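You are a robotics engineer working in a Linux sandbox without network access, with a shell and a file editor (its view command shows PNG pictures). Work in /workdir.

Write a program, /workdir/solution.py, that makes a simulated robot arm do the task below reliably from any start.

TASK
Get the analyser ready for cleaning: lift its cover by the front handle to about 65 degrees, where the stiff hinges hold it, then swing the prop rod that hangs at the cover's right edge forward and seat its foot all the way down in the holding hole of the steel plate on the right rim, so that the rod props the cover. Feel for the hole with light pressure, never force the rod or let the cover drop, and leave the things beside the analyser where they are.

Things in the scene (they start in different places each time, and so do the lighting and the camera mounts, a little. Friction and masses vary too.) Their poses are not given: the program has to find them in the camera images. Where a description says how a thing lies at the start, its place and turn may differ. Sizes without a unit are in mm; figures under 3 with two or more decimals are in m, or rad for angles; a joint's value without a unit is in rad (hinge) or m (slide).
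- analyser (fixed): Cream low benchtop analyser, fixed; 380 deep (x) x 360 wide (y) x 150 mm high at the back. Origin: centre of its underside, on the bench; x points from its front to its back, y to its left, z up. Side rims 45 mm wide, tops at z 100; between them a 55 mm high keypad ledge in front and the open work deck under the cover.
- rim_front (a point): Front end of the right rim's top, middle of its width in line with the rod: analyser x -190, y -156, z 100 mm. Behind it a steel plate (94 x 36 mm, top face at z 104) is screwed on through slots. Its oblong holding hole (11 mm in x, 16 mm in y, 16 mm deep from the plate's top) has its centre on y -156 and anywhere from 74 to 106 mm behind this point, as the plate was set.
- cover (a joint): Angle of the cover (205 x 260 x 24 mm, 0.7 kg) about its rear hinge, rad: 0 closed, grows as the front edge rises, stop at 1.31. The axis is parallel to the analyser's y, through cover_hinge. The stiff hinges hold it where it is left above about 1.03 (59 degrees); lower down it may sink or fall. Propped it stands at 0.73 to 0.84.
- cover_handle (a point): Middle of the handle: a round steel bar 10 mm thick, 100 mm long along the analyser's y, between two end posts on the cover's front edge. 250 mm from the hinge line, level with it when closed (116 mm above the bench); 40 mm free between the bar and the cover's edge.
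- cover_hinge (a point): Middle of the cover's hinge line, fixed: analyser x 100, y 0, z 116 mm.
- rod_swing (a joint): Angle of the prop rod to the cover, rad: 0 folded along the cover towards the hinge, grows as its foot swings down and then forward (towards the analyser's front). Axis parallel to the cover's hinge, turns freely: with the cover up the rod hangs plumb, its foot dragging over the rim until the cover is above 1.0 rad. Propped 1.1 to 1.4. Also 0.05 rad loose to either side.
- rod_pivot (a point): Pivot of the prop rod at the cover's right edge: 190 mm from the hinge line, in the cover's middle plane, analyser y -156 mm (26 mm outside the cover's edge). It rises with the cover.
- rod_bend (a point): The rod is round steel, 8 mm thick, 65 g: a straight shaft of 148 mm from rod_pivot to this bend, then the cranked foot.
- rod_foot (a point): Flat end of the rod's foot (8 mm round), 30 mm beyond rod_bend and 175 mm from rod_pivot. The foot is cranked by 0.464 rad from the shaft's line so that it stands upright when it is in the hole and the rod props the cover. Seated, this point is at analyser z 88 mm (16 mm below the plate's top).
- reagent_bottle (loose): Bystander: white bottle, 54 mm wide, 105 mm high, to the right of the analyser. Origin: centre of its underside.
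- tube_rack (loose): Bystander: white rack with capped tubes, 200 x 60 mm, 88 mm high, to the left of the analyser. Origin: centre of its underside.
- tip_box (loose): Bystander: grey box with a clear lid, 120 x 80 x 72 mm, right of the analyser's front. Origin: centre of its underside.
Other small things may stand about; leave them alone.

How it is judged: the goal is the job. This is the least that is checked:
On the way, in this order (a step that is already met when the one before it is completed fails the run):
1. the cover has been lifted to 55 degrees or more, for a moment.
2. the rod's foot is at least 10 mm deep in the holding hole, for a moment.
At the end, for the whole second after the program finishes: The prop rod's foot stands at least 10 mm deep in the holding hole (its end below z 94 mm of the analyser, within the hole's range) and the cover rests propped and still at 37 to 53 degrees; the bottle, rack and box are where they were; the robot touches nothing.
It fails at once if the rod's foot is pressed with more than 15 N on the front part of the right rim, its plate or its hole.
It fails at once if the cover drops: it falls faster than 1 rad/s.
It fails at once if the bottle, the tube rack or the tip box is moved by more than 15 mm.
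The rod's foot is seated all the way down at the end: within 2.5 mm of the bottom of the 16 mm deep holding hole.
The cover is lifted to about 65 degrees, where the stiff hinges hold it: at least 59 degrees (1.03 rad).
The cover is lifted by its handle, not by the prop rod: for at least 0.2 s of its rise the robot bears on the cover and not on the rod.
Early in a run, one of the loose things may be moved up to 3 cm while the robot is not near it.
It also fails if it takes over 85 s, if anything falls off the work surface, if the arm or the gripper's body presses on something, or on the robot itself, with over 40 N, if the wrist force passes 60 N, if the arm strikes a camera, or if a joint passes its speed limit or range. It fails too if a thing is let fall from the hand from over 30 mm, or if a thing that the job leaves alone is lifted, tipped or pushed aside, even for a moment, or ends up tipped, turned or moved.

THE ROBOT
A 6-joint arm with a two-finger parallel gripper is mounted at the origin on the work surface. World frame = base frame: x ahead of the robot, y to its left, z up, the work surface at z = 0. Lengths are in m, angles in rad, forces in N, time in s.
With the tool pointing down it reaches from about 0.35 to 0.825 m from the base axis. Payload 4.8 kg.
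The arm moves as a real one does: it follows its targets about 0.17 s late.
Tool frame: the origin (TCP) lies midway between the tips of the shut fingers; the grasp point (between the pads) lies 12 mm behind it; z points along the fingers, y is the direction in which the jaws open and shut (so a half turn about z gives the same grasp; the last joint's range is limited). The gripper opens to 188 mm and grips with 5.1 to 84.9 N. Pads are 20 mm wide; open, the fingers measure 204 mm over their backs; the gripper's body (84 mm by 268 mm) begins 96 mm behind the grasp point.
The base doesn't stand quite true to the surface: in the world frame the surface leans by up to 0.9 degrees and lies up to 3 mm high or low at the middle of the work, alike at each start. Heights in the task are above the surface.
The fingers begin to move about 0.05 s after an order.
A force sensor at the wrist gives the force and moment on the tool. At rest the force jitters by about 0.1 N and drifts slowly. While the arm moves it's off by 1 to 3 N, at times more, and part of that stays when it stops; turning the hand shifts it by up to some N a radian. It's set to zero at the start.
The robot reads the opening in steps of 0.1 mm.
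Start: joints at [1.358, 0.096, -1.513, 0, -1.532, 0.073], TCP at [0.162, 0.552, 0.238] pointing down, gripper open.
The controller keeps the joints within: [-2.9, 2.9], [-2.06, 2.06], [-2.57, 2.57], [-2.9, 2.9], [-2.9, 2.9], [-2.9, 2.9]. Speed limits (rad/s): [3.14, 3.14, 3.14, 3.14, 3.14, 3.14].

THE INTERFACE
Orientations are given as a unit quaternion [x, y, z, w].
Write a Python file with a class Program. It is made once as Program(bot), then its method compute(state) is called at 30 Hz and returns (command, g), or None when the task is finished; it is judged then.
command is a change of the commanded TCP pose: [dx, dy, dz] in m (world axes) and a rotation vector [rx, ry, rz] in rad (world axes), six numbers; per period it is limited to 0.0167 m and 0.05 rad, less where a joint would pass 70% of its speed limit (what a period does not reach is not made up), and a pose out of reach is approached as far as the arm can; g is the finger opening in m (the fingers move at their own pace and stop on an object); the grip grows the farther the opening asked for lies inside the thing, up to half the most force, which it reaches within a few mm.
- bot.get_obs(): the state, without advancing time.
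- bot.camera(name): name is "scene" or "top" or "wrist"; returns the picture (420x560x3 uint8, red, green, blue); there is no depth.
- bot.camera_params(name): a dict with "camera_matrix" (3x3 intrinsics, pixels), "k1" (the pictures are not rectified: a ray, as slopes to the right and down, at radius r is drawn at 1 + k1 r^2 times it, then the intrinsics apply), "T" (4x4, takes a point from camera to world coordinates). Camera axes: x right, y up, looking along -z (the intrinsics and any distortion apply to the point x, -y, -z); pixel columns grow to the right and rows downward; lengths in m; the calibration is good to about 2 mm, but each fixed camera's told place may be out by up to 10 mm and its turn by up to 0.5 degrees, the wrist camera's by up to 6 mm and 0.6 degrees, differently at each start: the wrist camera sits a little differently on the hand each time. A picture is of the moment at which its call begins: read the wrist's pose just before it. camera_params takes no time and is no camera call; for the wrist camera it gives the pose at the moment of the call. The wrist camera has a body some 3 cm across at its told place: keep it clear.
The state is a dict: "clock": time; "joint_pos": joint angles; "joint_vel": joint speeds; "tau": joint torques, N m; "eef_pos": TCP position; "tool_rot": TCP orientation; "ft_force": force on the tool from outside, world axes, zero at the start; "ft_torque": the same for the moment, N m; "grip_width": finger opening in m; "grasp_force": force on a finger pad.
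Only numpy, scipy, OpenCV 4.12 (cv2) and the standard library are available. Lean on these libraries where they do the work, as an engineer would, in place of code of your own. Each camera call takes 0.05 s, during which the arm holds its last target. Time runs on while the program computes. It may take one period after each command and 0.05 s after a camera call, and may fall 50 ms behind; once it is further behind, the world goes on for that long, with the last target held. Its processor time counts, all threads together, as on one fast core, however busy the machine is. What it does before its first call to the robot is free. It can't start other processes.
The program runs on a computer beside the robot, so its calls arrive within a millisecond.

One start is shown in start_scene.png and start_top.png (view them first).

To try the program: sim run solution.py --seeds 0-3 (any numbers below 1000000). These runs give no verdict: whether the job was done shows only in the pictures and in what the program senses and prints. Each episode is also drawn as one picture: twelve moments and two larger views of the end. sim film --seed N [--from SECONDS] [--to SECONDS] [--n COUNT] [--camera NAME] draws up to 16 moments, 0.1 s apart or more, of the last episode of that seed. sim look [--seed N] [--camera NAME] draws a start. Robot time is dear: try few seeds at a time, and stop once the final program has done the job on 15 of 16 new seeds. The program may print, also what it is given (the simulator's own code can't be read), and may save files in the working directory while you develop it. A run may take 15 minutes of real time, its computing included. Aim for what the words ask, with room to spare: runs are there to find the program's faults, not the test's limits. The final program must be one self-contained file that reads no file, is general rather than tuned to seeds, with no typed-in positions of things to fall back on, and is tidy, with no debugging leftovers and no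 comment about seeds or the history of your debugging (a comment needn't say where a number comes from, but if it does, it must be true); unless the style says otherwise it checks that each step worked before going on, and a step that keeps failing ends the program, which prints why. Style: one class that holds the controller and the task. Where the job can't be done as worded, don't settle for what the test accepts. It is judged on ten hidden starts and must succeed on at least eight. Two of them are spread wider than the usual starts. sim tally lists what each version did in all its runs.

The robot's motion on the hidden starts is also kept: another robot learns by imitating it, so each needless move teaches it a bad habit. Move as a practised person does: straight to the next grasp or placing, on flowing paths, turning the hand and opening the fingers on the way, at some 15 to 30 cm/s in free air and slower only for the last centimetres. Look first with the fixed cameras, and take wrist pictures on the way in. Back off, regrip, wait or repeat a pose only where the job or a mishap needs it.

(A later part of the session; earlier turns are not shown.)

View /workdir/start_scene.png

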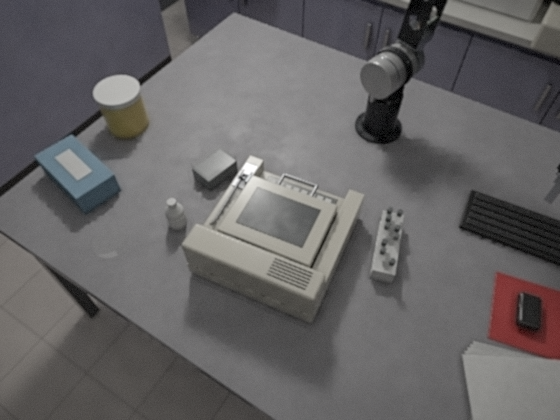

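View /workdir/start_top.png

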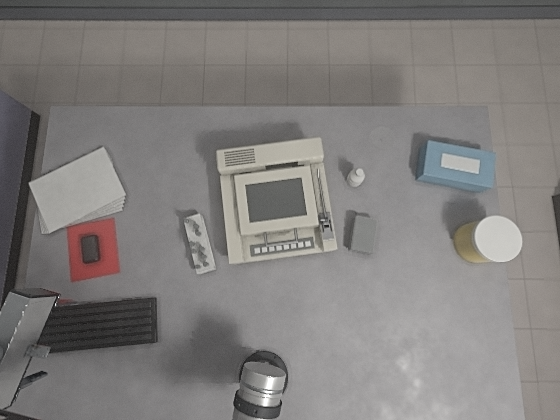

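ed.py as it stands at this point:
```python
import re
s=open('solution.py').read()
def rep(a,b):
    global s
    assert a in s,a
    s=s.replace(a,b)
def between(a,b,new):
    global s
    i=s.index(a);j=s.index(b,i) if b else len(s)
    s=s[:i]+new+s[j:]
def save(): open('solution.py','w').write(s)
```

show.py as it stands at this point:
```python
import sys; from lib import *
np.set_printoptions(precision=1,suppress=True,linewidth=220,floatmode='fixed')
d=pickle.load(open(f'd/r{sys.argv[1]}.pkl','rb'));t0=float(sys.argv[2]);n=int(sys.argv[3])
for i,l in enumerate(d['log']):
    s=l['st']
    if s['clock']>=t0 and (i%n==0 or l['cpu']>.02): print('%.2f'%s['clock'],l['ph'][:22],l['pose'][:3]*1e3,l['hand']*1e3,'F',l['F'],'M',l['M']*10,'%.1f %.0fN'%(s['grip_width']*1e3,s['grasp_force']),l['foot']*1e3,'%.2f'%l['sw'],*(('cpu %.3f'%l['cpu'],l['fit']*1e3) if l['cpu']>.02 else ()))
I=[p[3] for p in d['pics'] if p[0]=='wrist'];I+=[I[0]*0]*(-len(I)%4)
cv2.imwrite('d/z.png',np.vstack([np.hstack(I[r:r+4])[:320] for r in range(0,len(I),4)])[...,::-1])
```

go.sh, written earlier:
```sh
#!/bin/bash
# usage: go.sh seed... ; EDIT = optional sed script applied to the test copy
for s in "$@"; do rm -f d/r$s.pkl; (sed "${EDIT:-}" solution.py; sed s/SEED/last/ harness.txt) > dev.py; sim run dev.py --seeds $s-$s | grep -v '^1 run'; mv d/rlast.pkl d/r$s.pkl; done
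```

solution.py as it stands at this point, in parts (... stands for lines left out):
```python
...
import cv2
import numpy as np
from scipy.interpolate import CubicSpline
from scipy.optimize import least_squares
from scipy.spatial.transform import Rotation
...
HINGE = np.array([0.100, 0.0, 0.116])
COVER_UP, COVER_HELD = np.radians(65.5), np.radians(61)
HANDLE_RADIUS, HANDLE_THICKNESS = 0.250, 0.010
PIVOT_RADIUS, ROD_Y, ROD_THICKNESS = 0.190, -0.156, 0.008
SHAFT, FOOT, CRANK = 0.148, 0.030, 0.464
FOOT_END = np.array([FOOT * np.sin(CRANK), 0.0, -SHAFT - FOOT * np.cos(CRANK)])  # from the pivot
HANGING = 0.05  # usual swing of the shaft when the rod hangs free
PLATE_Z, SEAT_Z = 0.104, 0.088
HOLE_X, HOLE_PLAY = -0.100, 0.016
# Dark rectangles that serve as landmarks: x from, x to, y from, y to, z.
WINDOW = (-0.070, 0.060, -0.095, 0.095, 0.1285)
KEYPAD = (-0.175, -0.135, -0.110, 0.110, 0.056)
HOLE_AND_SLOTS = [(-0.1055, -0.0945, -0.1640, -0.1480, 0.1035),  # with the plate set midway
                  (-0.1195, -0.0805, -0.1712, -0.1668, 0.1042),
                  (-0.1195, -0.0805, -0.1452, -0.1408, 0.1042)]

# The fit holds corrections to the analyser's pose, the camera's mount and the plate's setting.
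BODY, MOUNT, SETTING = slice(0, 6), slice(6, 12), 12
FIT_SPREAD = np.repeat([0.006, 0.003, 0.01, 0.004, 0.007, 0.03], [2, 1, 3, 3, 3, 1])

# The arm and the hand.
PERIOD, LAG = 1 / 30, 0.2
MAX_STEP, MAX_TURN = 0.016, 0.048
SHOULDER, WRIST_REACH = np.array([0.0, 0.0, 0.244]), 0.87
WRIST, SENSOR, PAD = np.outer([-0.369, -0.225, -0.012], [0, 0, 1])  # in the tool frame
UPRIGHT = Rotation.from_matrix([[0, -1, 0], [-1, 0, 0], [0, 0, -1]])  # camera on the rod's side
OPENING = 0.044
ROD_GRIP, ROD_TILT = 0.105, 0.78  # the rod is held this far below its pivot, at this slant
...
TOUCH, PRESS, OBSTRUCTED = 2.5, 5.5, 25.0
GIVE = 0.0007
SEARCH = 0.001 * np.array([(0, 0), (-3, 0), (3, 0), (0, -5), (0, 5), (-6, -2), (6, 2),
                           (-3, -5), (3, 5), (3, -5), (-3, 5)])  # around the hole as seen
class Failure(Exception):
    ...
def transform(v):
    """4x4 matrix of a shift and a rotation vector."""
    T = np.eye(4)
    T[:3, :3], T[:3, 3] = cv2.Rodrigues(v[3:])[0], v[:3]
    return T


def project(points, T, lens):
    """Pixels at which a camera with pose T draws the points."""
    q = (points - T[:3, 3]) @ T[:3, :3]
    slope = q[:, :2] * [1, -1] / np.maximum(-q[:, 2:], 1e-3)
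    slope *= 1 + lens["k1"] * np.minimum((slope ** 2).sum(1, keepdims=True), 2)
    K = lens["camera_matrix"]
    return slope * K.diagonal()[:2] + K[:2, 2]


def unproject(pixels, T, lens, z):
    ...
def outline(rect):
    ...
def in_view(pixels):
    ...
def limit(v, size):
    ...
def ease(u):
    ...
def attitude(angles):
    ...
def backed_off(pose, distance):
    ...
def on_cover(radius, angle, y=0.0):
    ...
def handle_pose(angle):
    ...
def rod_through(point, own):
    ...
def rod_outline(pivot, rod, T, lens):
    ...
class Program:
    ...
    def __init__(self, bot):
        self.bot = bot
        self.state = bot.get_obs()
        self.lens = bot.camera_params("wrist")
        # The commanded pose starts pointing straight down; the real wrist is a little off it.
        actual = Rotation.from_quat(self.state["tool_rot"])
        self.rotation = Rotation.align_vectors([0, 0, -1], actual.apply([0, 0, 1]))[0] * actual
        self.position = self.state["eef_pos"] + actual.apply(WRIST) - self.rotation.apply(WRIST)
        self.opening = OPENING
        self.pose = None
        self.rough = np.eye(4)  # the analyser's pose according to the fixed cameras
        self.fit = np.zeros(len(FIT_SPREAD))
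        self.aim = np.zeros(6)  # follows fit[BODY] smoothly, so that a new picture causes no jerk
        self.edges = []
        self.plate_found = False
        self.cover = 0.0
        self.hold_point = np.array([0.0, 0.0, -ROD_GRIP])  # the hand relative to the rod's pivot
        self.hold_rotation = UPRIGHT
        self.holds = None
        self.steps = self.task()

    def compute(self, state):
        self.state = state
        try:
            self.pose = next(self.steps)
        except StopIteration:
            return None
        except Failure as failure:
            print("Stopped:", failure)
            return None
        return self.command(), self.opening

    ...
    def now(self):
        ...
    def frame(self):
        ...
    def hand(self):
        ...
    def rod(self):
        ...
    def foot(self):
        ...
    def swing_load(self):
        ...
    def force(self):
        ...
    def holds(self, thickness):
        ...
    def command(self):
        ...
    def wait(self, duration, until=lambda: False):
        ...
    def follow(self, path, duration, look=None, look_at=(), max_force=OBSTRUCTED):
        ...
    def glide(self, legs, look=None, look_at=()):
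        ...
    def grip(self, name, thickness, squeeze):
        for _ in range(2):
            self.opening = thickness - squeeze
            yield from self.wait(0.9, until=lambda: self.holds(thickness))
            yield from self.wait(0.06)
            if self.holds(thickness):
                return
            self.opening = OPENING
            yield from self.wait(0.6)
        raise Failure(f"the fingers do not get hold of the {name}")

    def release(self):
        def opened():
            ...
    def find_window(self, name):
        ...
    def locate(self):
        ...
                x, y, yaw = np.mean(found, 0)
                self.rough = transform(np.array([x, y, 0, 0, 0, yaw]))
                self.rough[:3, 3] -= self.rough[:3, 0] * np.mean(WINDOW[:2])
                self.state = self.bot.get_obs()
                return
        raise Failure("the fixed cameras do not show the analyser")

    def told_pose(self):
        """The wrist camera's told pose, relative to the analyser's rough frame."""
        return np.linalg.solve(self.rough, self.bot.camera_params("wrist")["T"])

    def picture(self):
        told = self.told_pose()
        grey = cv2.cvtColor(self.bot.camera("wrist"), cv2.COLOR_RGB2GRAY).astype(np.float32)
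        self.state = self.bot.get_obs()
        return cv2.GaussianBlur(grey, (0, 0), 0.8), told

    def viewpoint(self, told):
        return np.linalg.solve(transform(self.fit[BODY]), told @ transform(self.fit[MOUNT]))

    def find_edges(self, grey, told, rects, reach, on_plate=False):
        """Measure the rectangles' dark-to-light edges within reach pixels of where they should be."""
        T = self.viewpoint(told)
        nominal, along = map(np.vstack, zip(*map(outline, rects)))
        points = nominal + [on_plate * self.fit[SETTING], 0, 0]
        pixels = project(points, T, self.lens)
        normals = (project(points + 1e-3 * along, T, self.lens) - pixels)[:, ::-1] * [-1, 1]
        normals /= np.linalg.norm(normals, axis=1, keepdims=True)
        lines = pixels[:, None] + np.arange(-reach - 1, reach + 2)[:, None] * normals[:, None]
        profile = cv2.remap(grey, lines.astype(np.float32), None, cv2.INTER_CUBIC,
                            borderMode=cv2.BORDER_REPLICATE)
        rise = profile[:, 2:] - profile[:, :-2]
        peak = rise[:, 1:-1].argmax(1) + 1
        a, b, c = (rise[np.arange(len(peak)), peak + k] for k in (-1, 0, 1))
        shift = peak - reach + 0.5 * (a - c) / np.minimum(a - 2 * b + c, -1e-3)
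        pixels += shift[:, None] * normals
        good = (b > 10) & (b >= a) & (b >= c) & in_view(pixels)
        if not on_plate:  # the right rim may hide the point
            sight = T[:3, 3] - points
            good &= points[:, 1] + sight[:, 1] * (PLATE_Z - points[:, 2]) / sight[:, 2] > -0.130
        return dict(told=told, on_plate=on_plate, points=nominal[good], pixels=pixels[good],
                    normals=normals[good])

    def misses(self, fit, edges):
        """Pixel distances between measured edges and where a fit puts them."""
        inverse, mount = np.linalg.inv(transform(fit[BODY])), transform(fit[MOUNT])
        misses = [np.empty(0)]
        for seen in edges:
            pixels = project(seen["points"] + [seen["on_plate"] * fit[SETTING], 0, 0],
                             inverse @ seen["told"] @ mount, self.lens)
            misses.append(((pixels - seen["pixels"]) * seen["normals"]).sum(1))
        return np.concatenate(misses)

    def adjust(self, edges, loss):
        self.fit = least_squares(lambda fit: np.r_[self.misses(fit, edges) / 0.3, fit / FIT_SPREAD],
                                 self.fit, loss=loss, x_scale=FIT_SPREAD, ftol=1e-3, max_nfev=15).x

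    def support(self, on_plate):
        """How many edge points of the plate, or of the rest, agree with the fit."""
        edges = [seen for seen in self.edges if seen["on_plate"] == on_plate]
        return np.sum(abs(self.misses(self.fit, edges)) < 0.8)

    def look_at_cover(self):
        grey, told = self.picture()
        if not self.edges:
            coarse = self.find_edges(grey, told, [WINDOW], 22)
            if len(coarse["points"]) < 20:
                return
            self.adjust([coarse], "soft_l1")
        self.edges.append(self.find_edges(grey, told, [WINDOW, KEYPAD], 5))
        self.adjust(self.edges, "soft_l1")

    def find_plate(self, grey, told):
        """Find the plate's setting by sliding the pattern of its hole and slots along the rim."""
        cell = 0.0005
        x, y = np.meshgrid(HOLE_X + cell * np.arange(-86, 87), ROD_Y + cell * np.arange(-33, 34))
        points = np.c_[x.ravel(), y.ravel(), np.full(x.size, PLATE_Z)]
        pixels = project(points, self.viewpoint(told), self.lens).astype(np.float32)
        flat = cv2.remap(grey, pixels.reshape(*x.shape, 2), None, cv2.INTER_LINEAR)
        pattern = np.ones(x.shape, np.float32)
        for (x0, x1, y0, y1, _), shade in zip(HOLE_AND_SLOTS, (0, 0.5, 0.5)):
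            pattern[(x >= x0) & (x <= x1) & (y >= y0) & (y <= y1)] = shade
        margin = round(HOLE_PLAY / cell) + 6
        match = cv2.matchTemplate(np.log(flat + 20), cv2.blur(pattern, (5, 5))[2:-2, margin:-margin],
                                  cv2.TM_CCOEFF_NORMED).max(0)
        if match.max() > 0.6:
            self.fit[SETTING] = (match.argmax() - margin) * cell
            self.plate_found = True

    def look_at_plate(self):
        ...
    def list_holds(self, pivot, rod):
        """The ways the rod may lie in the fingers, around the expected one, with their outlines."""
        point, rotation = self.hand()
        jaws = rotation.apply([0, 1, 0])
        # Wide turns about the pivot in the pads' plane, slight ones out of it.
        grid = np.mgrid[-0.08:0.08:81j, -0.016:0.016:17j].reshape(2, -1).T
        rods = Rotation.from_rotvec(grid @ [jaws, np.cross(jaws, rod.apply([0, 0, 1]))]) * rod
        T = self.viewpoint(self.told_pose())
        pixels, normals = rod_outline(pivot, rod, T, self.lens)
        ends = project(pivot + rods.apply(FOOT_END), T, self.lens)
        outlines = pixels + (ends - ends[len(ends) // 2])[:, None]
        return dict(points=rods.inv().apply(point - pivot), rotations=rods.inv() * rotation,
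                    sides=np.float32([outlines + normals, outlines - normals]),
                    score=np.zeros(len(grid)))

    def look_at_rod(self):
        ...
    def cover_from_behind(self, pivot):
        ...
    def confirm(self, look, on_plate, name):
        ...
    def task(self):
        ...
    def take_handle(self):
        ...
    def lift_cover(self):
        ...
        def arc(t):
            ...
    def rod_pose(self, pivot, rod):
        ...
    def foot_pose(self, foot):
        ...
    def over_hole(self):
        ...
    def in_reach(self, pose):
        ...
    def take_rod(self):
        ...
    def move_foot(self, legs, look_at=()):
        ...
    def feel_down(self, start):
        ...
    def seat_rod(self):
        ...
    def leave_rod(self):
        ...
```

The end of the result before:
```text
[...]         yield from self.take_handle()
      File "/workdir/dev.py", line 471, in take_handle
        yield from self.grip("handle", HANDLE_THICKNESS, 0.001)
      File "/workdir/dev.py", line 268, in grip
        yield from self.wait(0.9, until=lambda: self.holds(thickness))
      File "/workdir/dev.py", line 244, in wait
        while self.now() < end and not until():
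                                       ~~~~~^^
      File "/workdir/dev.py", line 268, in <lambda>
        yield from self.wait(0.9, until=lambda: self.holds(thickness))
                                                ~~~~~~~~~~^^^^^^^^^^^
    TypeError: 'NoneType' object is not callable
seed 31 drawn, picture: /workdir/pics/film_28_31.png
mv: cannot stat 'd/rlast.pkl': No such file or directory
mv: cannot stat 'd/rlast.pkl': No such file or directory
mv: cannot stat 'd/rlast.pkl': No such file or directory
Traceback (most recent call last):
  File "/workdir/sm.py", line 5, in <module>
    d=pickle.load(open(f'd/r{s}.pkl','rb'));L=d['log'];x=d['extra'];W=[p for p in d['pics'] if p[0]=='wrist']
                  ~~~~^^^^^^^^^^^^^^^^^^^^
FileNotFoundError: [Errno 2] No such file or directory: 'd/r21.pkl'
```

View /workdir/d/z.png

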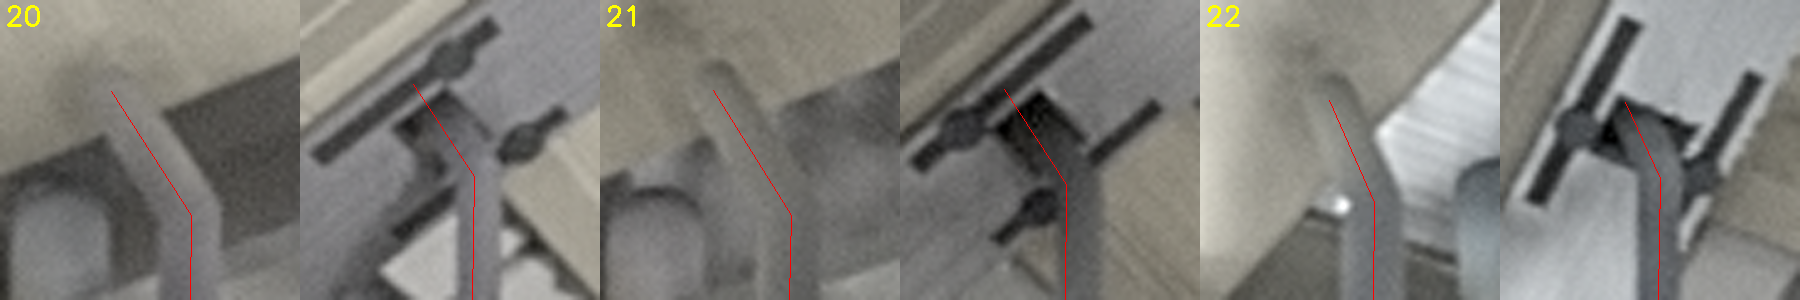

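```bash
cd /workdir; sed -i 's/self\.holds(/self.grips(/g; s/def holds(/def grips(/' solution.py; ./go.sh 21 && test -f d/r21.pkl && ./go.sh 30 31; python3 sm.py 21 30 31
```

View /workdir/d/z.png

```text
seed 21: ran (17.9 s)
  peaks (forces smoothed over 0.04 s; joint_speed as a share of its limit): {'wrist_N': 9.22, 'joint_speed': 0.25}
seed 21 drawn, picture: /workdir/pics/film_29_21.png
seed 30: ran (41.72 s, 0.05 s of it while the program computed)
  peaks (forces smoothed over 0.04 s; joint_speed as a share of its limit): {'wrist_N': 48.55, 'joint_speed': 0.34}
  printed:
    Stopped: the foot does not go into the hole; holding on so that the cover cannot drop
seed 30 drawn, picture: /workdir/pics/film_30_30.png
seed 31: ran (18.1 s)
  peaks (forces smoothed over 0.04 s; joint_speed as a share of its limit): {'wrist_N': 7.44, 'joint_speed': 0.24}
seed 31 drawn, picture: /workdir/pics/film_31_31.png
21 at [623.1 -40.4] -12deg T 16.5 cover 64.2 turn -0.5 set -8.9 held [   0.9    1.7 -105.9] sup 360 190 Fmax appr 3 lift 10 torod 5 swing 5 cpu 0.030
     tries 1 foot [ 0.0  0.0 -0.3] F0 [-0.1 -0.3 -1.0] dF at end [ 0.7 -0.2  3.2] max dFz 3.9 |dF| 4.0
30 at [570.7  -9.4] 3deg T 40.3 cover 63.2 turn -0.5 set 3.4 held [  -1.8   -5.4 -104.4] sup 290 185 Fmax appr 27 lift 48 torod 7 swing 12 cpu 0.041
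     tries 11 foot [-5.3  5.3 13.1] F0 [-3.8  0.6  4.8] dF at end [-0.8 -0.4  4.5] max dFz 5.7 |dF| 7.3
31 at [637.1 -48.1] -1deg T 16.7 cover 64.7 turn -0.5 set -7.3 held [   0.1    0.1 -105.2] sup 353 194 Fmax appr 2 lift 11 torod 4 swing 6 cpu 0.026
     tries 1 foot [-0.1  0.1 -1.1] F0 [-0.8  0.1 -0.3] dF at end [-0.2 -1.0  2.8] max dFz 3.5 |dF| 3.7
```

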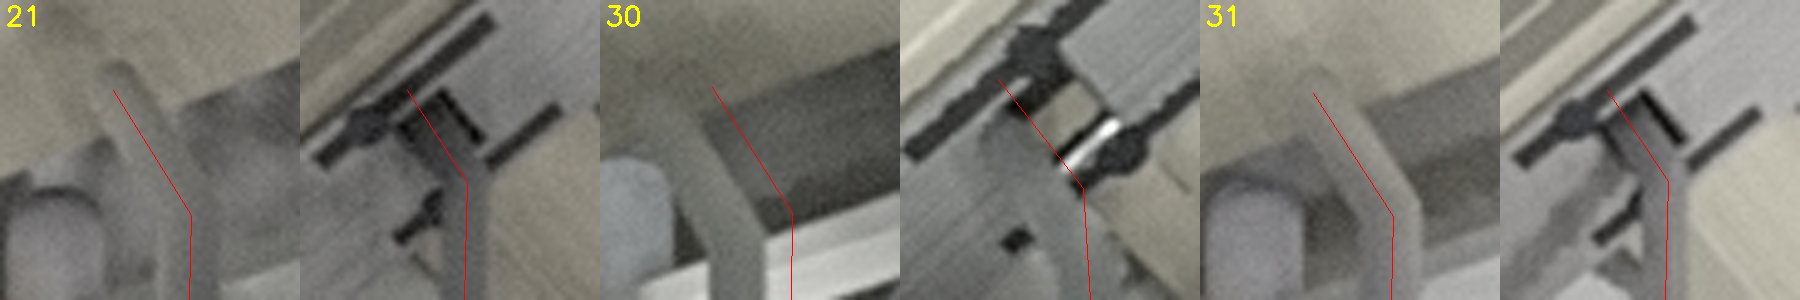

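```bash
cd /workdir; cat > off.py <<'E'
import sys,pickle,time; from solution import *
np.set_printoptions(precision=1,suppress=True,linewidth=220,floatmode='fixed')
for s in sys.argv[1:]:
    d=pickle.load(open(f'd/r{s}.pkl','rb'));W=[p for p in d['pics'] if p[0]=='wrist']
    class B:
        i=0
        def get_obs(s): return W[s.i][1]
        def camera_params(s,n): return W[s.i][2]
        def camera(s,n): return W[s.i][3]
    b=B();p=Program(b);p.rough=d['rough'];o=[];print(s)
    for b.i in range(8):
        n=len(p.edges);(p.look_at_cover if b.i<4 else p.look_at_plate)();print(p.fit*1e3,[(len(e['points']),int((abs(p.misses(p.fit,[e]))>.8).sum())) for e in p.edges[n:]])
        im=W[b.i][3][:320].copy()
        for e in p.edges[n:]:
            for u,m in zip(e['pixels'],p.misses(p.fit,[e])): cv2.circle(im,tuple(u.round().astype(int)),1,(0,255,0) if abs(m)<.8 else (255,0,0),-1)
        o.append(im)
cv2.imwrite('d/z.png',np.vstack([np.hstack(o[i:i+3]) for i in(0,3)])[...,::-1])
E
python3 off.py 31 30
```

View /workdir/d/z.png

```text
31
[-5.9 -2.5 -1.1  5.0  4.2  2.8 -2.5 -0.1  2.0  4.3  4.4 -0.1  0.0] [(71, 0)]
[-5.5  1.9 -1.2  4.4  6.0  0.3 -6.3 -2.7  1.6  1.9  3.5 -2.1  0.0] [(74, 1)]
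[-5.2  2.0 -1.1  4.0  2.5 -0.3 -5.5 -3.3  1.3  3.4  6.1 -2.1  0.0] [(39, 3)]
[-5.1  2.3 -0.9  4.7  1.4  0.2 -5.2 -3.3  1.4  3.1  6.9 -1.5  0.0] [(37, 2)]
[-5.1  3.3 -6.9  5.0  0.1  3.1 -4.9 -2.5 -4.9  2.9  7.8  1.9 -7.1] [(56, 4), (34, 0)]
[-5.4  3.0 -3.1  6.8  0.1  1.2 -4.4 -2.9 -1.2  1.9  8.9 -0.0 -7.2] [(54, 3), (37, 0)]
[-5.6  3.3 -3.0  7.6  0.6  2.3 -4.3 -2.7 -1.1  0.9  8.6  1.2 -7.2] [(54, 7), (35, 0)]
[-5.7  3.3 -3.1  7.9  1.2  2.7 -4.3 -2.5 -1.1  0.5  8.4  1.7 -7.3] [(52, 9), (33, 1)]
30
[ 1.7 -1.9 -1.8  7.3 -2.5 -1.4  0.1 -1.8  3.1  0.8 -2.2  0.6  0.0] [(52, 2)]
[10.4 -1.0 -1.5 10.3 -1.4 -0.8 -6.6  5.7  5.4 -8.0 -0.3  1.3  0.0] [(61, 0)]
[  8.7  -4.8  -3.1   9.1  17.2  -5.2 -11.2  10.5   7.5 -15.6 -17.0  -8.6   0.0] [(39, 3)]
[ 10.1  -5.7  -7.3  -5.5   9.6  -8.3 -10.6   7.9   2.2  -5.7 -12.0 -11.1   0.0] [(33, 2)]
[  8.5  -0.7  -9.9  12.8   4.7   3.5  -7.3   9.4  -1.7 -15.6  -6.1   0.9   3.6] [(54, 1), (33, 0)]
[  8.6  -1.3  -7.7  15.2   5.3   1.5  -7.4   9.4   0.7 -15.5  -6.0  -2.1   3.2] [(54, 3), (37, 0)]
[  9.2  -2.2  -7.8  11.4   3.6  -1.2  -7.5   9.1   0.3 -13.8  -5.0  -5.1   3.4] [(54, 11), (33, 0)]
[  9.1  -1.9  -8.8   9.9   4.7   1.1  -8.0   9.5  -0.7 -14.7  -6.5  -2.7   3.4] [(50, 11), (33, 4)]
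```

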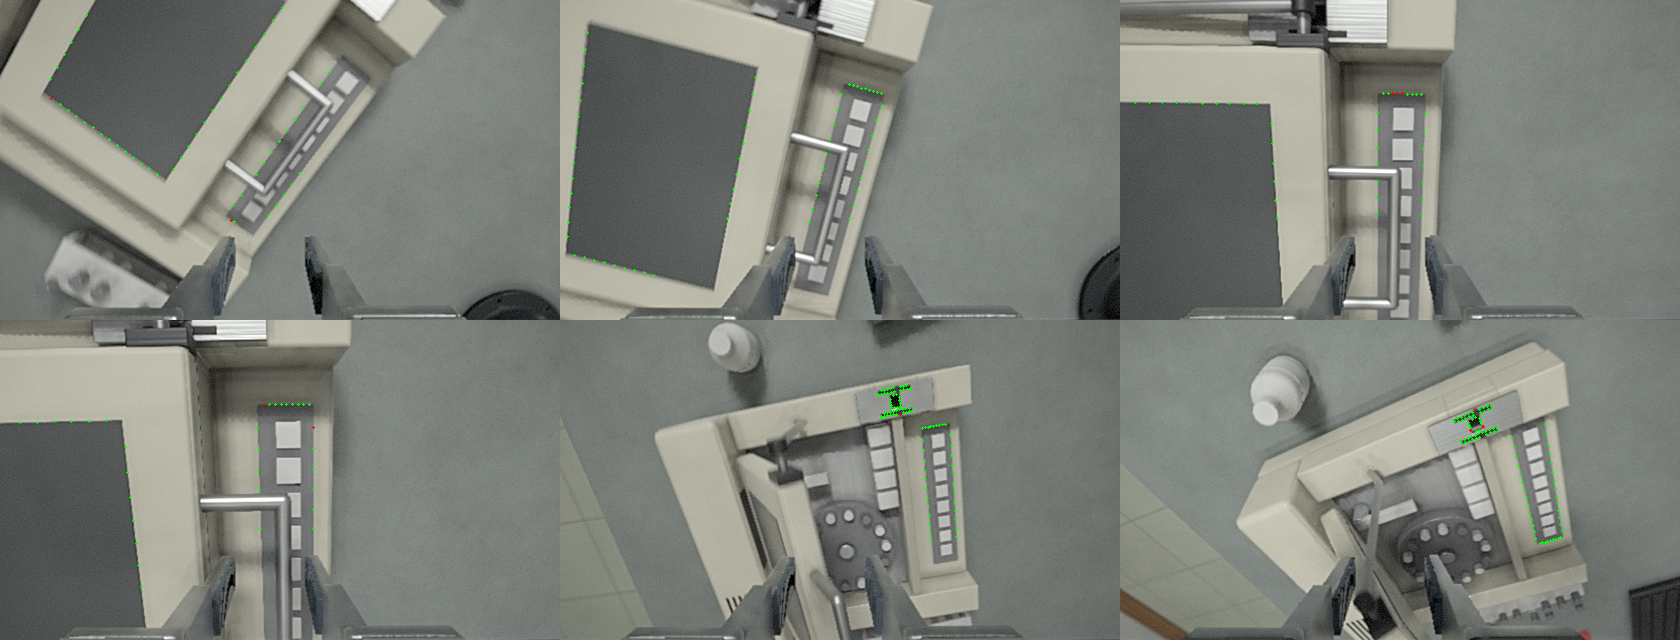

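```bash
cd /workdir; python3 - <<'E'
from ed import *
between('# The fit holds','\n# The arm','''# The fit holds corrections to the analyser's pose, the camera's mount and the plate's setting,
# and the time by which the exposure makes a picture trail the moving camera.
BODY, MOUNT, SETTING, DELAY = slice(0, 6), slice(6, 12), 12, 13
FIT_SPREAD = np.repeat([0.006, 0.003, 0.01, 0.003, 0.006, 0.03, 0.01], [2, 1, 3, 3, 3, 1, 1])
''')
rep('''        return self.command(), self.opening''','''        self.earlier = (self.now(), self.bot.camera_params("wrist")["T"])
        return self.command(), self.opening''')
rep('''        # The commanded pose starts''','''        self.earlier = (self.now(), self.lens["T"])  # time and camera pose of the last period
        # The commanded pose starts''')
between('    def told_pose','    def picture','''    def told_pose(self):
        """The wrist camera's told pose in the analyser's rough frame, and its own-frame velocity."""
        then, before = self.earlier
        T = self.bot.camera_params("wrist")["T"]
        moved = np.linalg.solve(before, T)
        velocity = np.r_[moved[:3, 3], Rotation.from_matrix(moved[:3, :3]).as_rotvec()]
        return np.linalg.solve(self.rough, T), velocity / max(self.now() - then, PERIOD)

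''')
between('    def viewpoint','    def find_edges','')
rep('self.viewpoint(told)','viewpoint(told, self.fit)');rep('self.viewpoint(self.told_pose())','viewpoint(self.told_pose(), self.fit)')
rep('def project(','''def viewpoint(told, fit):
    """The wrist camera's pose in the analyser's frame, from its told pose and velocity."""
    T, velocity = told
    return np.linalg.solve(transform(fit[BODY]),
                           T @ transform(-fit[DELAY] * velocity) @ transform(fit[MOUNT]))


def project(''')
between('        inverse, mount =','        misses = [','')
rep('inverse @ seen["told"] @ mount','viewpoint(seen["told"], fit)')
save()
E
cat > off.py <<'E'
import sys,pickle,time; from solution import *
np.set_printoptions(precision=1,suppress=True,linewidth=220,floatmode='fixed')
def tool(o): return transform(np.r_[o['eef_pos'],Rotation.from_quat(o['tool_rot']).as_rotvec()])
O=[]
for s in sys.argv[1:]:
    d=pickle.load(open(f'd/r{s}.pkl','rb'));W=[p for p in d['pics'] if p[0]=='wrist'];C=np.linalg.solve(tool(W[0][1]),W[0][2]['T'])
    class B:
        i=0
        def get_obs(s): return W[s.i][1]
        def camera_params(s,n): return W[s.i][2]
        def camera(s,n): return W[s.i][3]
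    b=B();p=Program(b);p.rough=d['rough'];tm=0
    for b.i in range(8):
        p.state=W[b.i][1];l=[l['st'] for l in d['log'] if l['st']['clock']<p.now()-1e-3][-1];p.earlier=(l['clock'],tool(l)@C)
        t=time.process_time();(p.look_at_cover if b.i<4 else p.look_at_plate)();tm=max(tm,time.process_time()-t)
        if b.i==2: f2=p.fit.copy()
        if b.i==3: f3=p.fit.copy()
    h=lambda f:(np.linalg.solve(transform(p.fit[:6]),transform(f[:6]))@[-.15,0,.116,1]-[-.15,0,.116,1])[:3]*1e3
    print(s,p.fit*1e3,h(f2),h(f3),p.support(False),p.support(True),'%.2f %.3f'%(np.median(abs(p.misses(p.fit,p.edges))),tm))
    for i in (1,3):
        w=W[i][1]['grip_width']/2;im=cv2.resize(W[i][3][215:315,200:350],None,fx=3,fy=3,interpolation=cv2.INTER_CUBIC)
        for k in(1,-1):
            u=project(np.array([[.01,k*(w+.006),0],[.01,k*w,0],[-.01,k*w,0],[-.01,k*w,-.04]]),C@transform(p.fit[6:12]),p.lens);cv2.polylines(im,[((u-[200,215]+.5)*3).astype(np.int32)],0,(255,0,0))
        cv2.putText(im,s,(5,25),0,.9,(255,255,0),2);O.append(im)
O+=[O[0]*0]*(-len(O)%4)
cv2.imwrite('d/z.png',np.vstack([np.hstack(O[i:i+4]) for i in range(0,len(O),4)])[...,::-1])
E
OMP_NUM_THREADS=1 python3 off.py 0 1 4 9 10 20 21 22 30 31
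```

View /workdir/d/z.png

```text
0 [  2.0   2.2  -4.2   5.6   1.8   9.0  -4.0   4.0  -1.5   1.3  -7.0 -10.2  11.2  -0.2] [-1.5  1.7  2.9] [-0.4  0.7  2.8] 330 196 0.17 0.046
1 [ -1.5  -6.2  -2.5   5.4   0.1   0.0   2.9   2.9  -0.5   1.9   0.0 -10.2 -12.1  -0.2] [-0.2  0.9  1.6] [0.1 0.8 1.4] 358 192 0.13 0.037
4 [  6.8   4.6  -3.1   8.6   0.9   6.0  -1.2  -2.1   3.6   1.9  -0.3 -10.3  14.4  -0.5] [-0.3  0.5 -1.1] [-0.3  0.7 -1.3] 352 179 0.14 0.036
9 [-4.3 -5.1 -4.8 10.6  2.9 -1.4 -4.0  3.5 -1.7 -8.7  4.2 -6.3 -6.1  0.3] [-0.5  1.1  2.9] [-0.3  1.0  2.7] 338 164 0.23 0.050
10 [ -0.8  -3.3  -4.3   8.0   3.8   9.3   2.0   3.6   3.5  -2.0  -3.5  -8.3 -12.0  -1.0] [-0.6  1.5  0.4] [0.1 0.9 0.5] 356 185 0.13 0.065
20 [-0.1  6.2 -3.4  7.5  1.6 10.0 -1.5  0.3 -2.0  5.1 -1.1 -8.7  9.7 -0.3] [-0.1  0.5  2.7] [0.1 0.4 2.5] 352 185 0.14 0.056
21 [-3.3 -2.6 -2.8  8.4  1.2  2.5 -0.2 -0.7 -2.1 -1.8  7.8 -7.9 -8.9 -0.6] [-0.4  0.9  2.4] [-0.4  0.9  2.3] 360 190 0.13 0.034
22 [  5.2  -0.5  -2.4   6.4   0.7   2.1  -0.8   2.4   2.3  -4.0   4.5 -13.7  -2.6   1.3] [0.1 1.5 0.2] [0.3 1.3 0.1] 321 173 0.15 0.043
30 [ 6.1 -0.1 -5.8  7.2  2.6  3.0 -4.6  5.7  0.7 -9.1 -4.9 -6.1  3.5 10.1] [-2.2  2.5  4.2] [-1.0  2.2  3.0] 308 103 0.19 0.055
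31 [-5.4  3.2 -3.5  8.2  1.5  3.0 -4.8 -2.2 -1.4  0.1  7.9  2.5 -7.3 -1.2] [ 0.4 -0.5  2.2] [ 0.4 -0.4  2.2] 352 192 0.14 0.034
```

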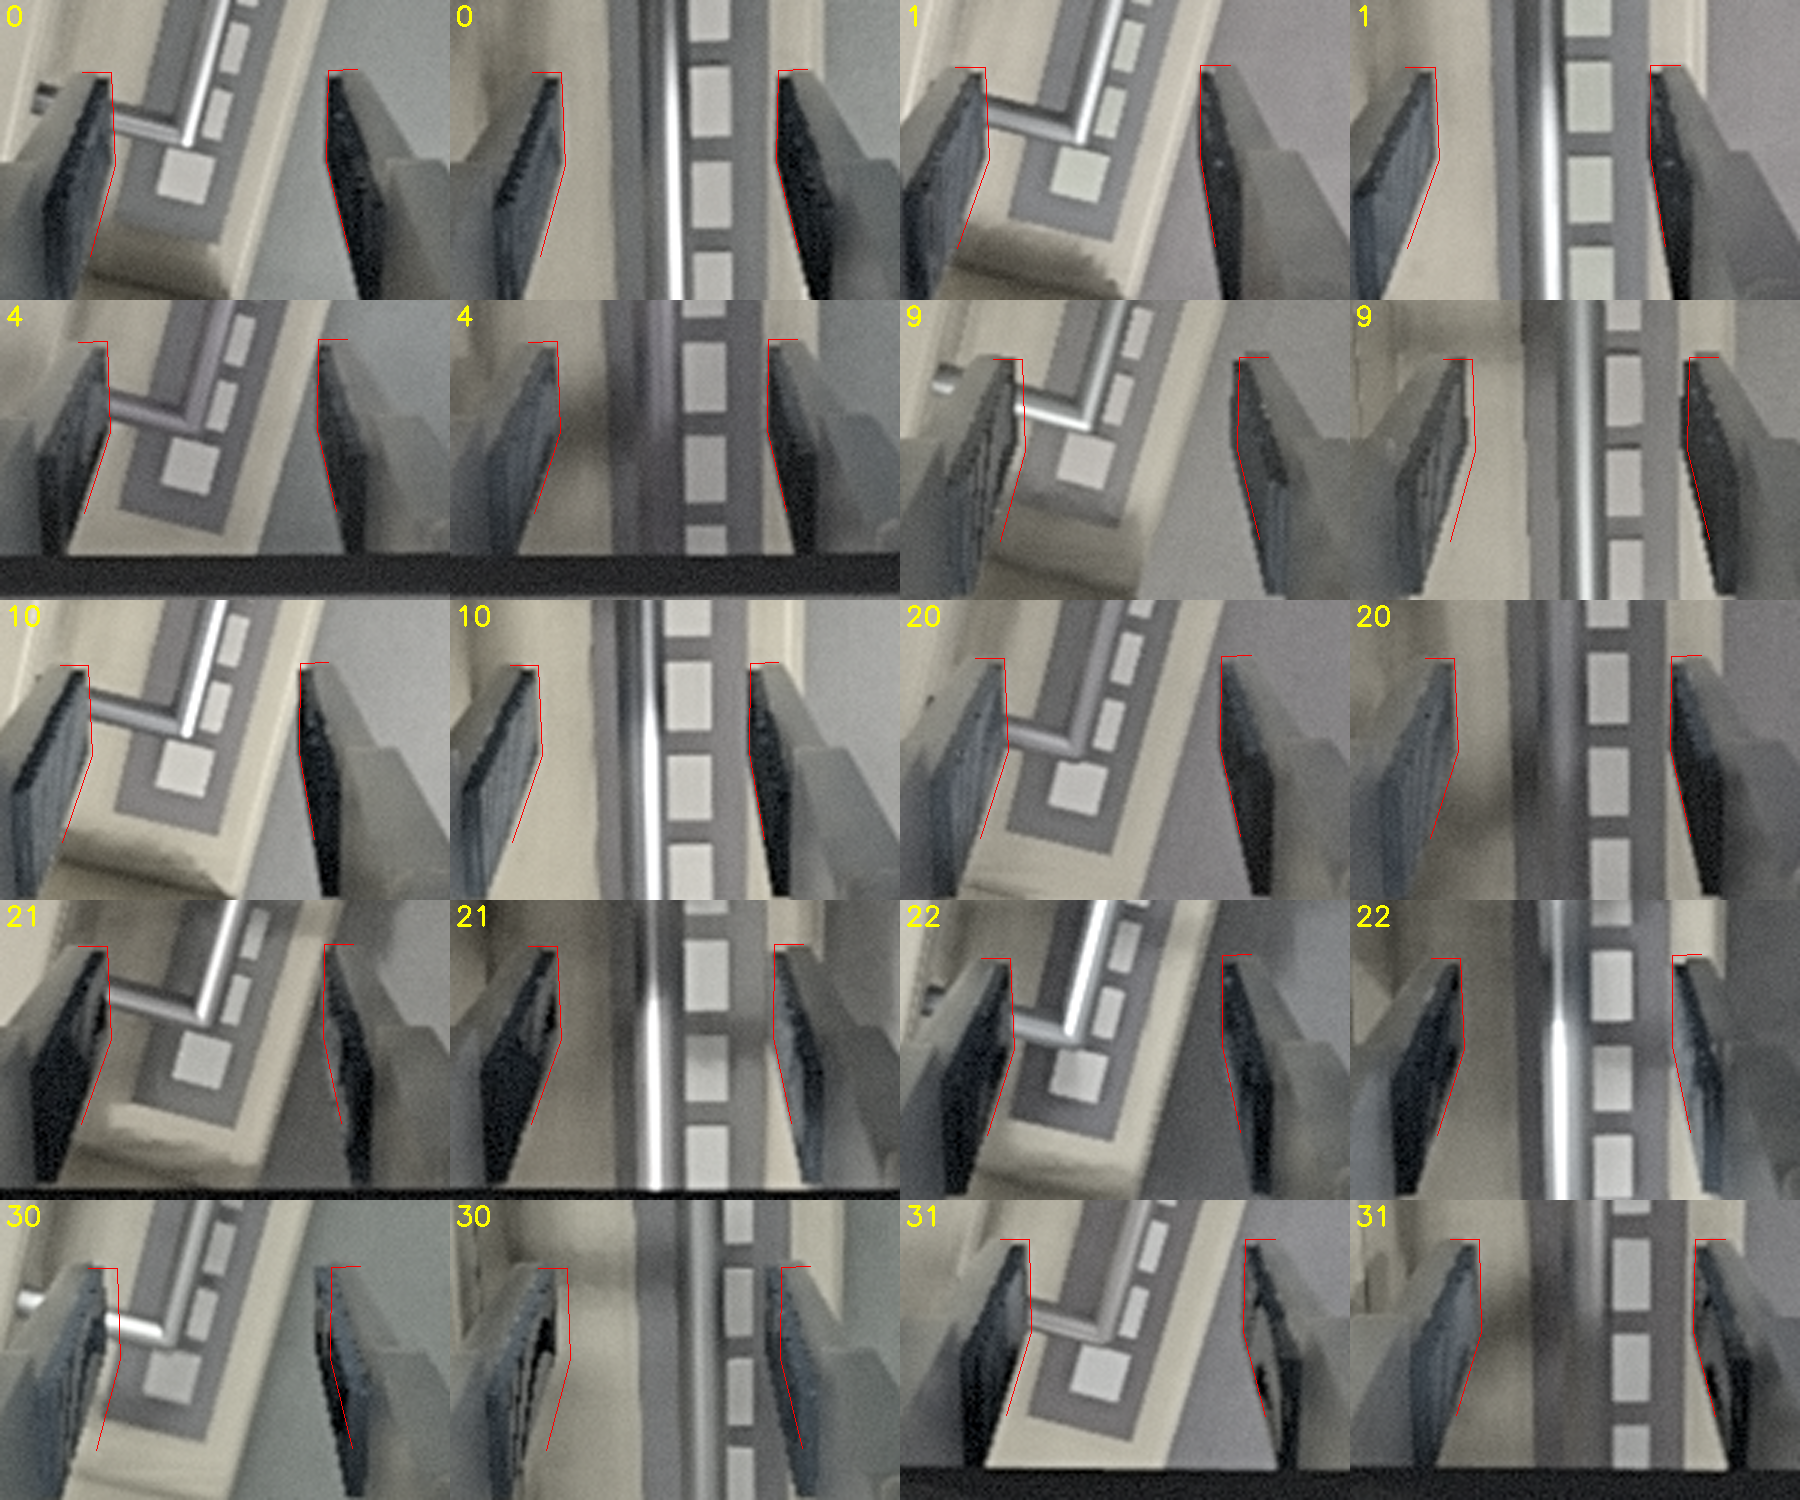

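```bash
cd /workdir; python3 - <<'E'
from ed import *
rep('''        self.opening = OPENING
        self.pose = None
''','''        self.mount = np.linalg.solve(transform(np.r_[self.state["eef_pos"], actual.as_rotvec()]),
                                     self.lens["T"])  # the camera's told pose on the tool
        self.opening = OPENING
        self.pose = None
''')
rep('''        self.edges = []
''','''        self.edges = []
        self.finger_score = 0.0
        self.tcp_pixel = None
''')
between('    def adjust','    def support','''    def find_fingers(self, grey):
        """Find the TCP's pixel between the open fingertips, from all pictures so far."""
        half = self.state["grip_width"] / 2
        inner = [[x, half, 0] for x in np.linspace(-0.008, 0.008, 12)]
        top = [[0.0094, half + y, 0] for y in np.linspace(0.001, 0.004, 6)]
        points = np.array(inner + top)
        outward = 0.0006 * np.array([[0, -1, 0]] * len(inner) + [[1, 0, 0]] * len(top))
        shifts = np.mgrid[-15:15:91j, -15:15:91j].reshape(2, -1).T
        sides = [project(np.r_[p, p * [1, -1, 1]], self.mount, self.lens) + shifts[:, None]
                 for p in (points + outward, points - outward)]
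        light, dark = (cv2.remap(grey, np.float32(side), None, cv2.INTER_LINEAR) for side in sides)
        self.finger_score += np.tanh(2 * np.log((light + 20) / (dark + 20))).mean(1)
        told = project(np.zeros((1, 3)), self.mount, self.lens)[0]
        self.tcp_pixel = told + shifts[self.finger_score.argmax()]

    def adjust(self, edges, loss):
        def residuals(fit):
            tcp = project(np.zeros((1, 3)), self.mount @ transform(fit[MOUNT]), self.lens)[0]
            fingers = np.tile(tcp - self.tcp_pixel, 20)  # they weigh as much as a picture's edges
            return np.r_[self.misses(fit, edges) / 0.3, fingers / 0.6, fit / FIT_SPREAD]

        self.fit = least_squares(residuals, self.fit, loss=loss, x_scale=FIT_SPREAD, ftol=1e-3,
                                 max_nfev=15).x

''')
rep('''        if not self.edges:
''','''        self.find_fingers(grey)
        if not self.edges:
''')
save()
E
python3 - <<'E'
s=open('/workdir/off.py').read()
s=s.replace("        if b.i==2:","        if b.i<4: print(p.tcp_pixel,end='')\n        if b.i==2:")
s=s.replace("    for i in (1,3):","""    ts=[];[ts.append(e['told']) for e in p.edges if not any(e['told'] is t for t in ts)]
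    def rs(x):
        out=[]
        for e in p.edges: k=[e['told'] is t for t in ts].index(True);out.append(p.misses(np.r_[x[:13],x[13+k]],[e])/.3)
        return np.r_[np.concatenate(out),np.tile(project(np.zeros((1,3)),p.mount@transform(x[6:12]),p.lens)[0]-p.tcp_pixel,20)/.6,x[:13]/FIT_SPREAD[:13],x[13:]/.005]
    r=least_squares(rs,np.r_[p.fit[:13],np.zeros(len(ts))],loss='soft_l1',x_scale=.003);print('    free delay',r.x*1e3,'%.2f'%(np.median(abs(r.fun))*.3))
    pickle.dump((p.edges,p.fit,p.tcp_pixel,p.mount,p.lens),open(f'd/e{s}.pkl','wb'))
    for i in (1,3):""")
open('/workdir/off.py','w').write(s)
E
OMP_NUM_THREADS=1 python3 off.py 0 1 4 9 10 20 21 22 30 31; python3 show.py 30 100 1
```

View /workdir/d/z.png

```text
[272.5 255.2][272.5 255.2][272.5 255.2][272.5 255.2]0 [ 1.9  1.9 -5.1  4.1  3.0  9.9 -3.9  4.8 -2.2  0.5 -7.4 -8.2 11.1 -0.5] [-0.5 -0.4  0.1] [-0.4 -0.2 -0.6] 326 195 0.18 0.049
    free delay [ 1.9  1.9 -4.6  5.3  2.2 10.2 -3.9  4.9 -1.8  0.1 -7.6 -8.7 11.0  0.0 -0.1  2.1 -1.6 -3.3 -1.6 -1.2 -6.0] 0.17
[263.4 253.6][263.4 253.6][263.4 253.6][263.4 253.6]1 [ -1.6  -6.4  -3.2   4.9   0.5   0.9   3.1   3.8  -1.1   0.7  -0.2  -8.3 -12.1  -0.5] [-0.4  0.4 -2.3] [-0.2  0.8 -3.5] 354 190 0.13 0.047
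    free delay [ -1.7  -6.3  -3.3   5.4   1.1   1.5   3.0   3.8  -1.0   0.4  -0.7  -7.7 -12.2  -0.5  -1.2   2.6   1.7  -3.0  -1.5  -1.5   2.4] 0.13
[270.4 244.6][270.4 244.6][270.4 244.6][270.4 244.6]4 [  6.8   3.9  -3.6   7.1   2.2   4.9  -1.0  -1.5   3.1   1.8   0.1 -10.4  14.4  -0.5] [-0.3  0.6 -2.8] [-0.3  0.7 -3.4] 342 181 0.14 0.044
    free delay [  6.8   4.0  -3.2   7.7   1.3   5.7  -1.0  -1.4   3.5   1.5  -0.3 -10.6  14.3   0.1   0.0   3.4  -0.2  -2.2  -2.1  -1.5  -7.6] 0.15
[274.1 249.6][274.1 248.9][274.1 248.9][274.1 249.2]9 [-5.4 -4.9 -4.3  8.6  3.3  0.1 -2.6  3.1 -1.7 -8.0  4.6 -5.8 -6.3  3.7] [-0.5  0.9 -2.3] [-0.6  0.4 -1.7] 336 180 0.26 0.054
    free delay [-5.6 -4.8 -4.5  9.1  4.2  1.0 -3.0  3.1 -1.6 -8.4  3.1 -4.5 -6.4  3.3  1.8 -0.7 12.2  0.3  2.5  0.4  7.8] 0.25
[263.8 252.6][263.8 252.6][263.8 252.6][263.8 252.6]10 [ -1.1  -3.6  -5.0   7.1   4.4  10.3   2.2   4.4   2.8  -2.9  -3.8  -6.5 -12.1  -1.0] [-0.2  0.8 -3.7] [-0.2  1.2 -4.7] 353 187 0.14 0.050
    free delay [ -1.2  -3.5  -4.8   7.6   4.7  10.6   2.2   4.4   3.1  -3.1  -4.4  -6.8 -12.2  -0.1  -0.7   0.7  -3.4  -2.8  -3.0  -3.3  -7.7] 0.14
[270.1 250.6][270.1 250.6][270.5 250.6][270.5 250.6]20 [-0.1  5.8 -4.0  6.7  1.7 10.2 -1.5  1.0 -2.6  4.4 -1.3 -7.6  9.7 -0.6] [-0.3  0.2 -1.6] [-0.2  0.5 -2.6] 353 187 0.15 0.049
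    free delay [-0.1  5.9 -4.0  7.0  1.7 10.4 -1.5  1.0 -2.5  4.4 -1.5 -7.5  9.7 -0.4 -1.2  0.2  0.1  0.7 -1.0 -1.6 -1.0] 0.15
[270.8 246.6][270.5 246.6][270.8 246.6][270.5 246.6]21 [-3.7 -3.1 -3.1  7.0  1.0  2.5  0.4 -0.0 -2.5 -2.2  8.1 -7.1 -8.9  0.1] [-0.1  0.6 -3.0] [-0.3  1.1 -4.7] 353 194 0.15 0.041
    free delay [-3.8 -2.8 -3.1  7.5  1.0  3.4  0.3  0.0 -2.4 -2.7  7.5 -6.5 -9.0  0.4  0.1  3.0  2.3 -1.9 -0.4 -1.0 -7.7] 0.15
[271.5 250.6][271.5 250.6][271.5 250.6][271.8 250.2]22 [  5.4  -0.7  -3.4   6.2   1.0   3.2  -1.0   3.4   1.5  -5.5   3.8 -11.3  -2.7   0.2] [-0.4  0.9 -3.8] [-0.2  1.0 -3.8] 321 181 0.16 0.042
    free delay [  5.4  -0.8  -3.3   6.2   0.8   2.9  -1.1   3.4   1.5  -5.2   3.6 -11.5  -2.6   0.5  -0.2   0.3   2.0  -0.7  -0.3  -0.4   0.4] 0.15
[269.5 251.6][269.5 250.9][269.5 251.6][269.5 251.6]30 [ 3.1  0.1 -4.1  7.1  3.3  2.6 -1.6  5.3  2.2 -9.9 -5.0 -6.2  3.4 10.5] [-0.8  2.6 -8.2] [-0.5  2.2 -7.2] 291 166 0.19 0.072
    free delay [ 3.1 -0.3 -3.6  7.5  3.2  1.7 -1.5  5.4  2.6 -9.7 -5.1 -7.3  3.3 16.7 14.2  3.2 39.1  5.9  8.0  6.8  3.8] 0.16
[277.8 244.6][277.8 244.6][277.8 244.6][278.1 244.6]31 [-5.5  2.8 -4.1  7.1  1.8  3.2 -4.5 -1.5 -1.9 -0.5  8.0  3.6 -7.4 -1.2] [-0.4  0.2 -1.9] [-0.3  0.1 -1.6] 354 196 0.14 0.065
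    free delay [ -5.5   2.8  -3.8   7.5   1.6   3.1  -4.5  -1.5  -1.6  -0.6   7.8   3.1  -7.4  -0.8  -1.2   1.7  -1.4  -0.9  -2.1  -3.1 -14.8] 0.15
```

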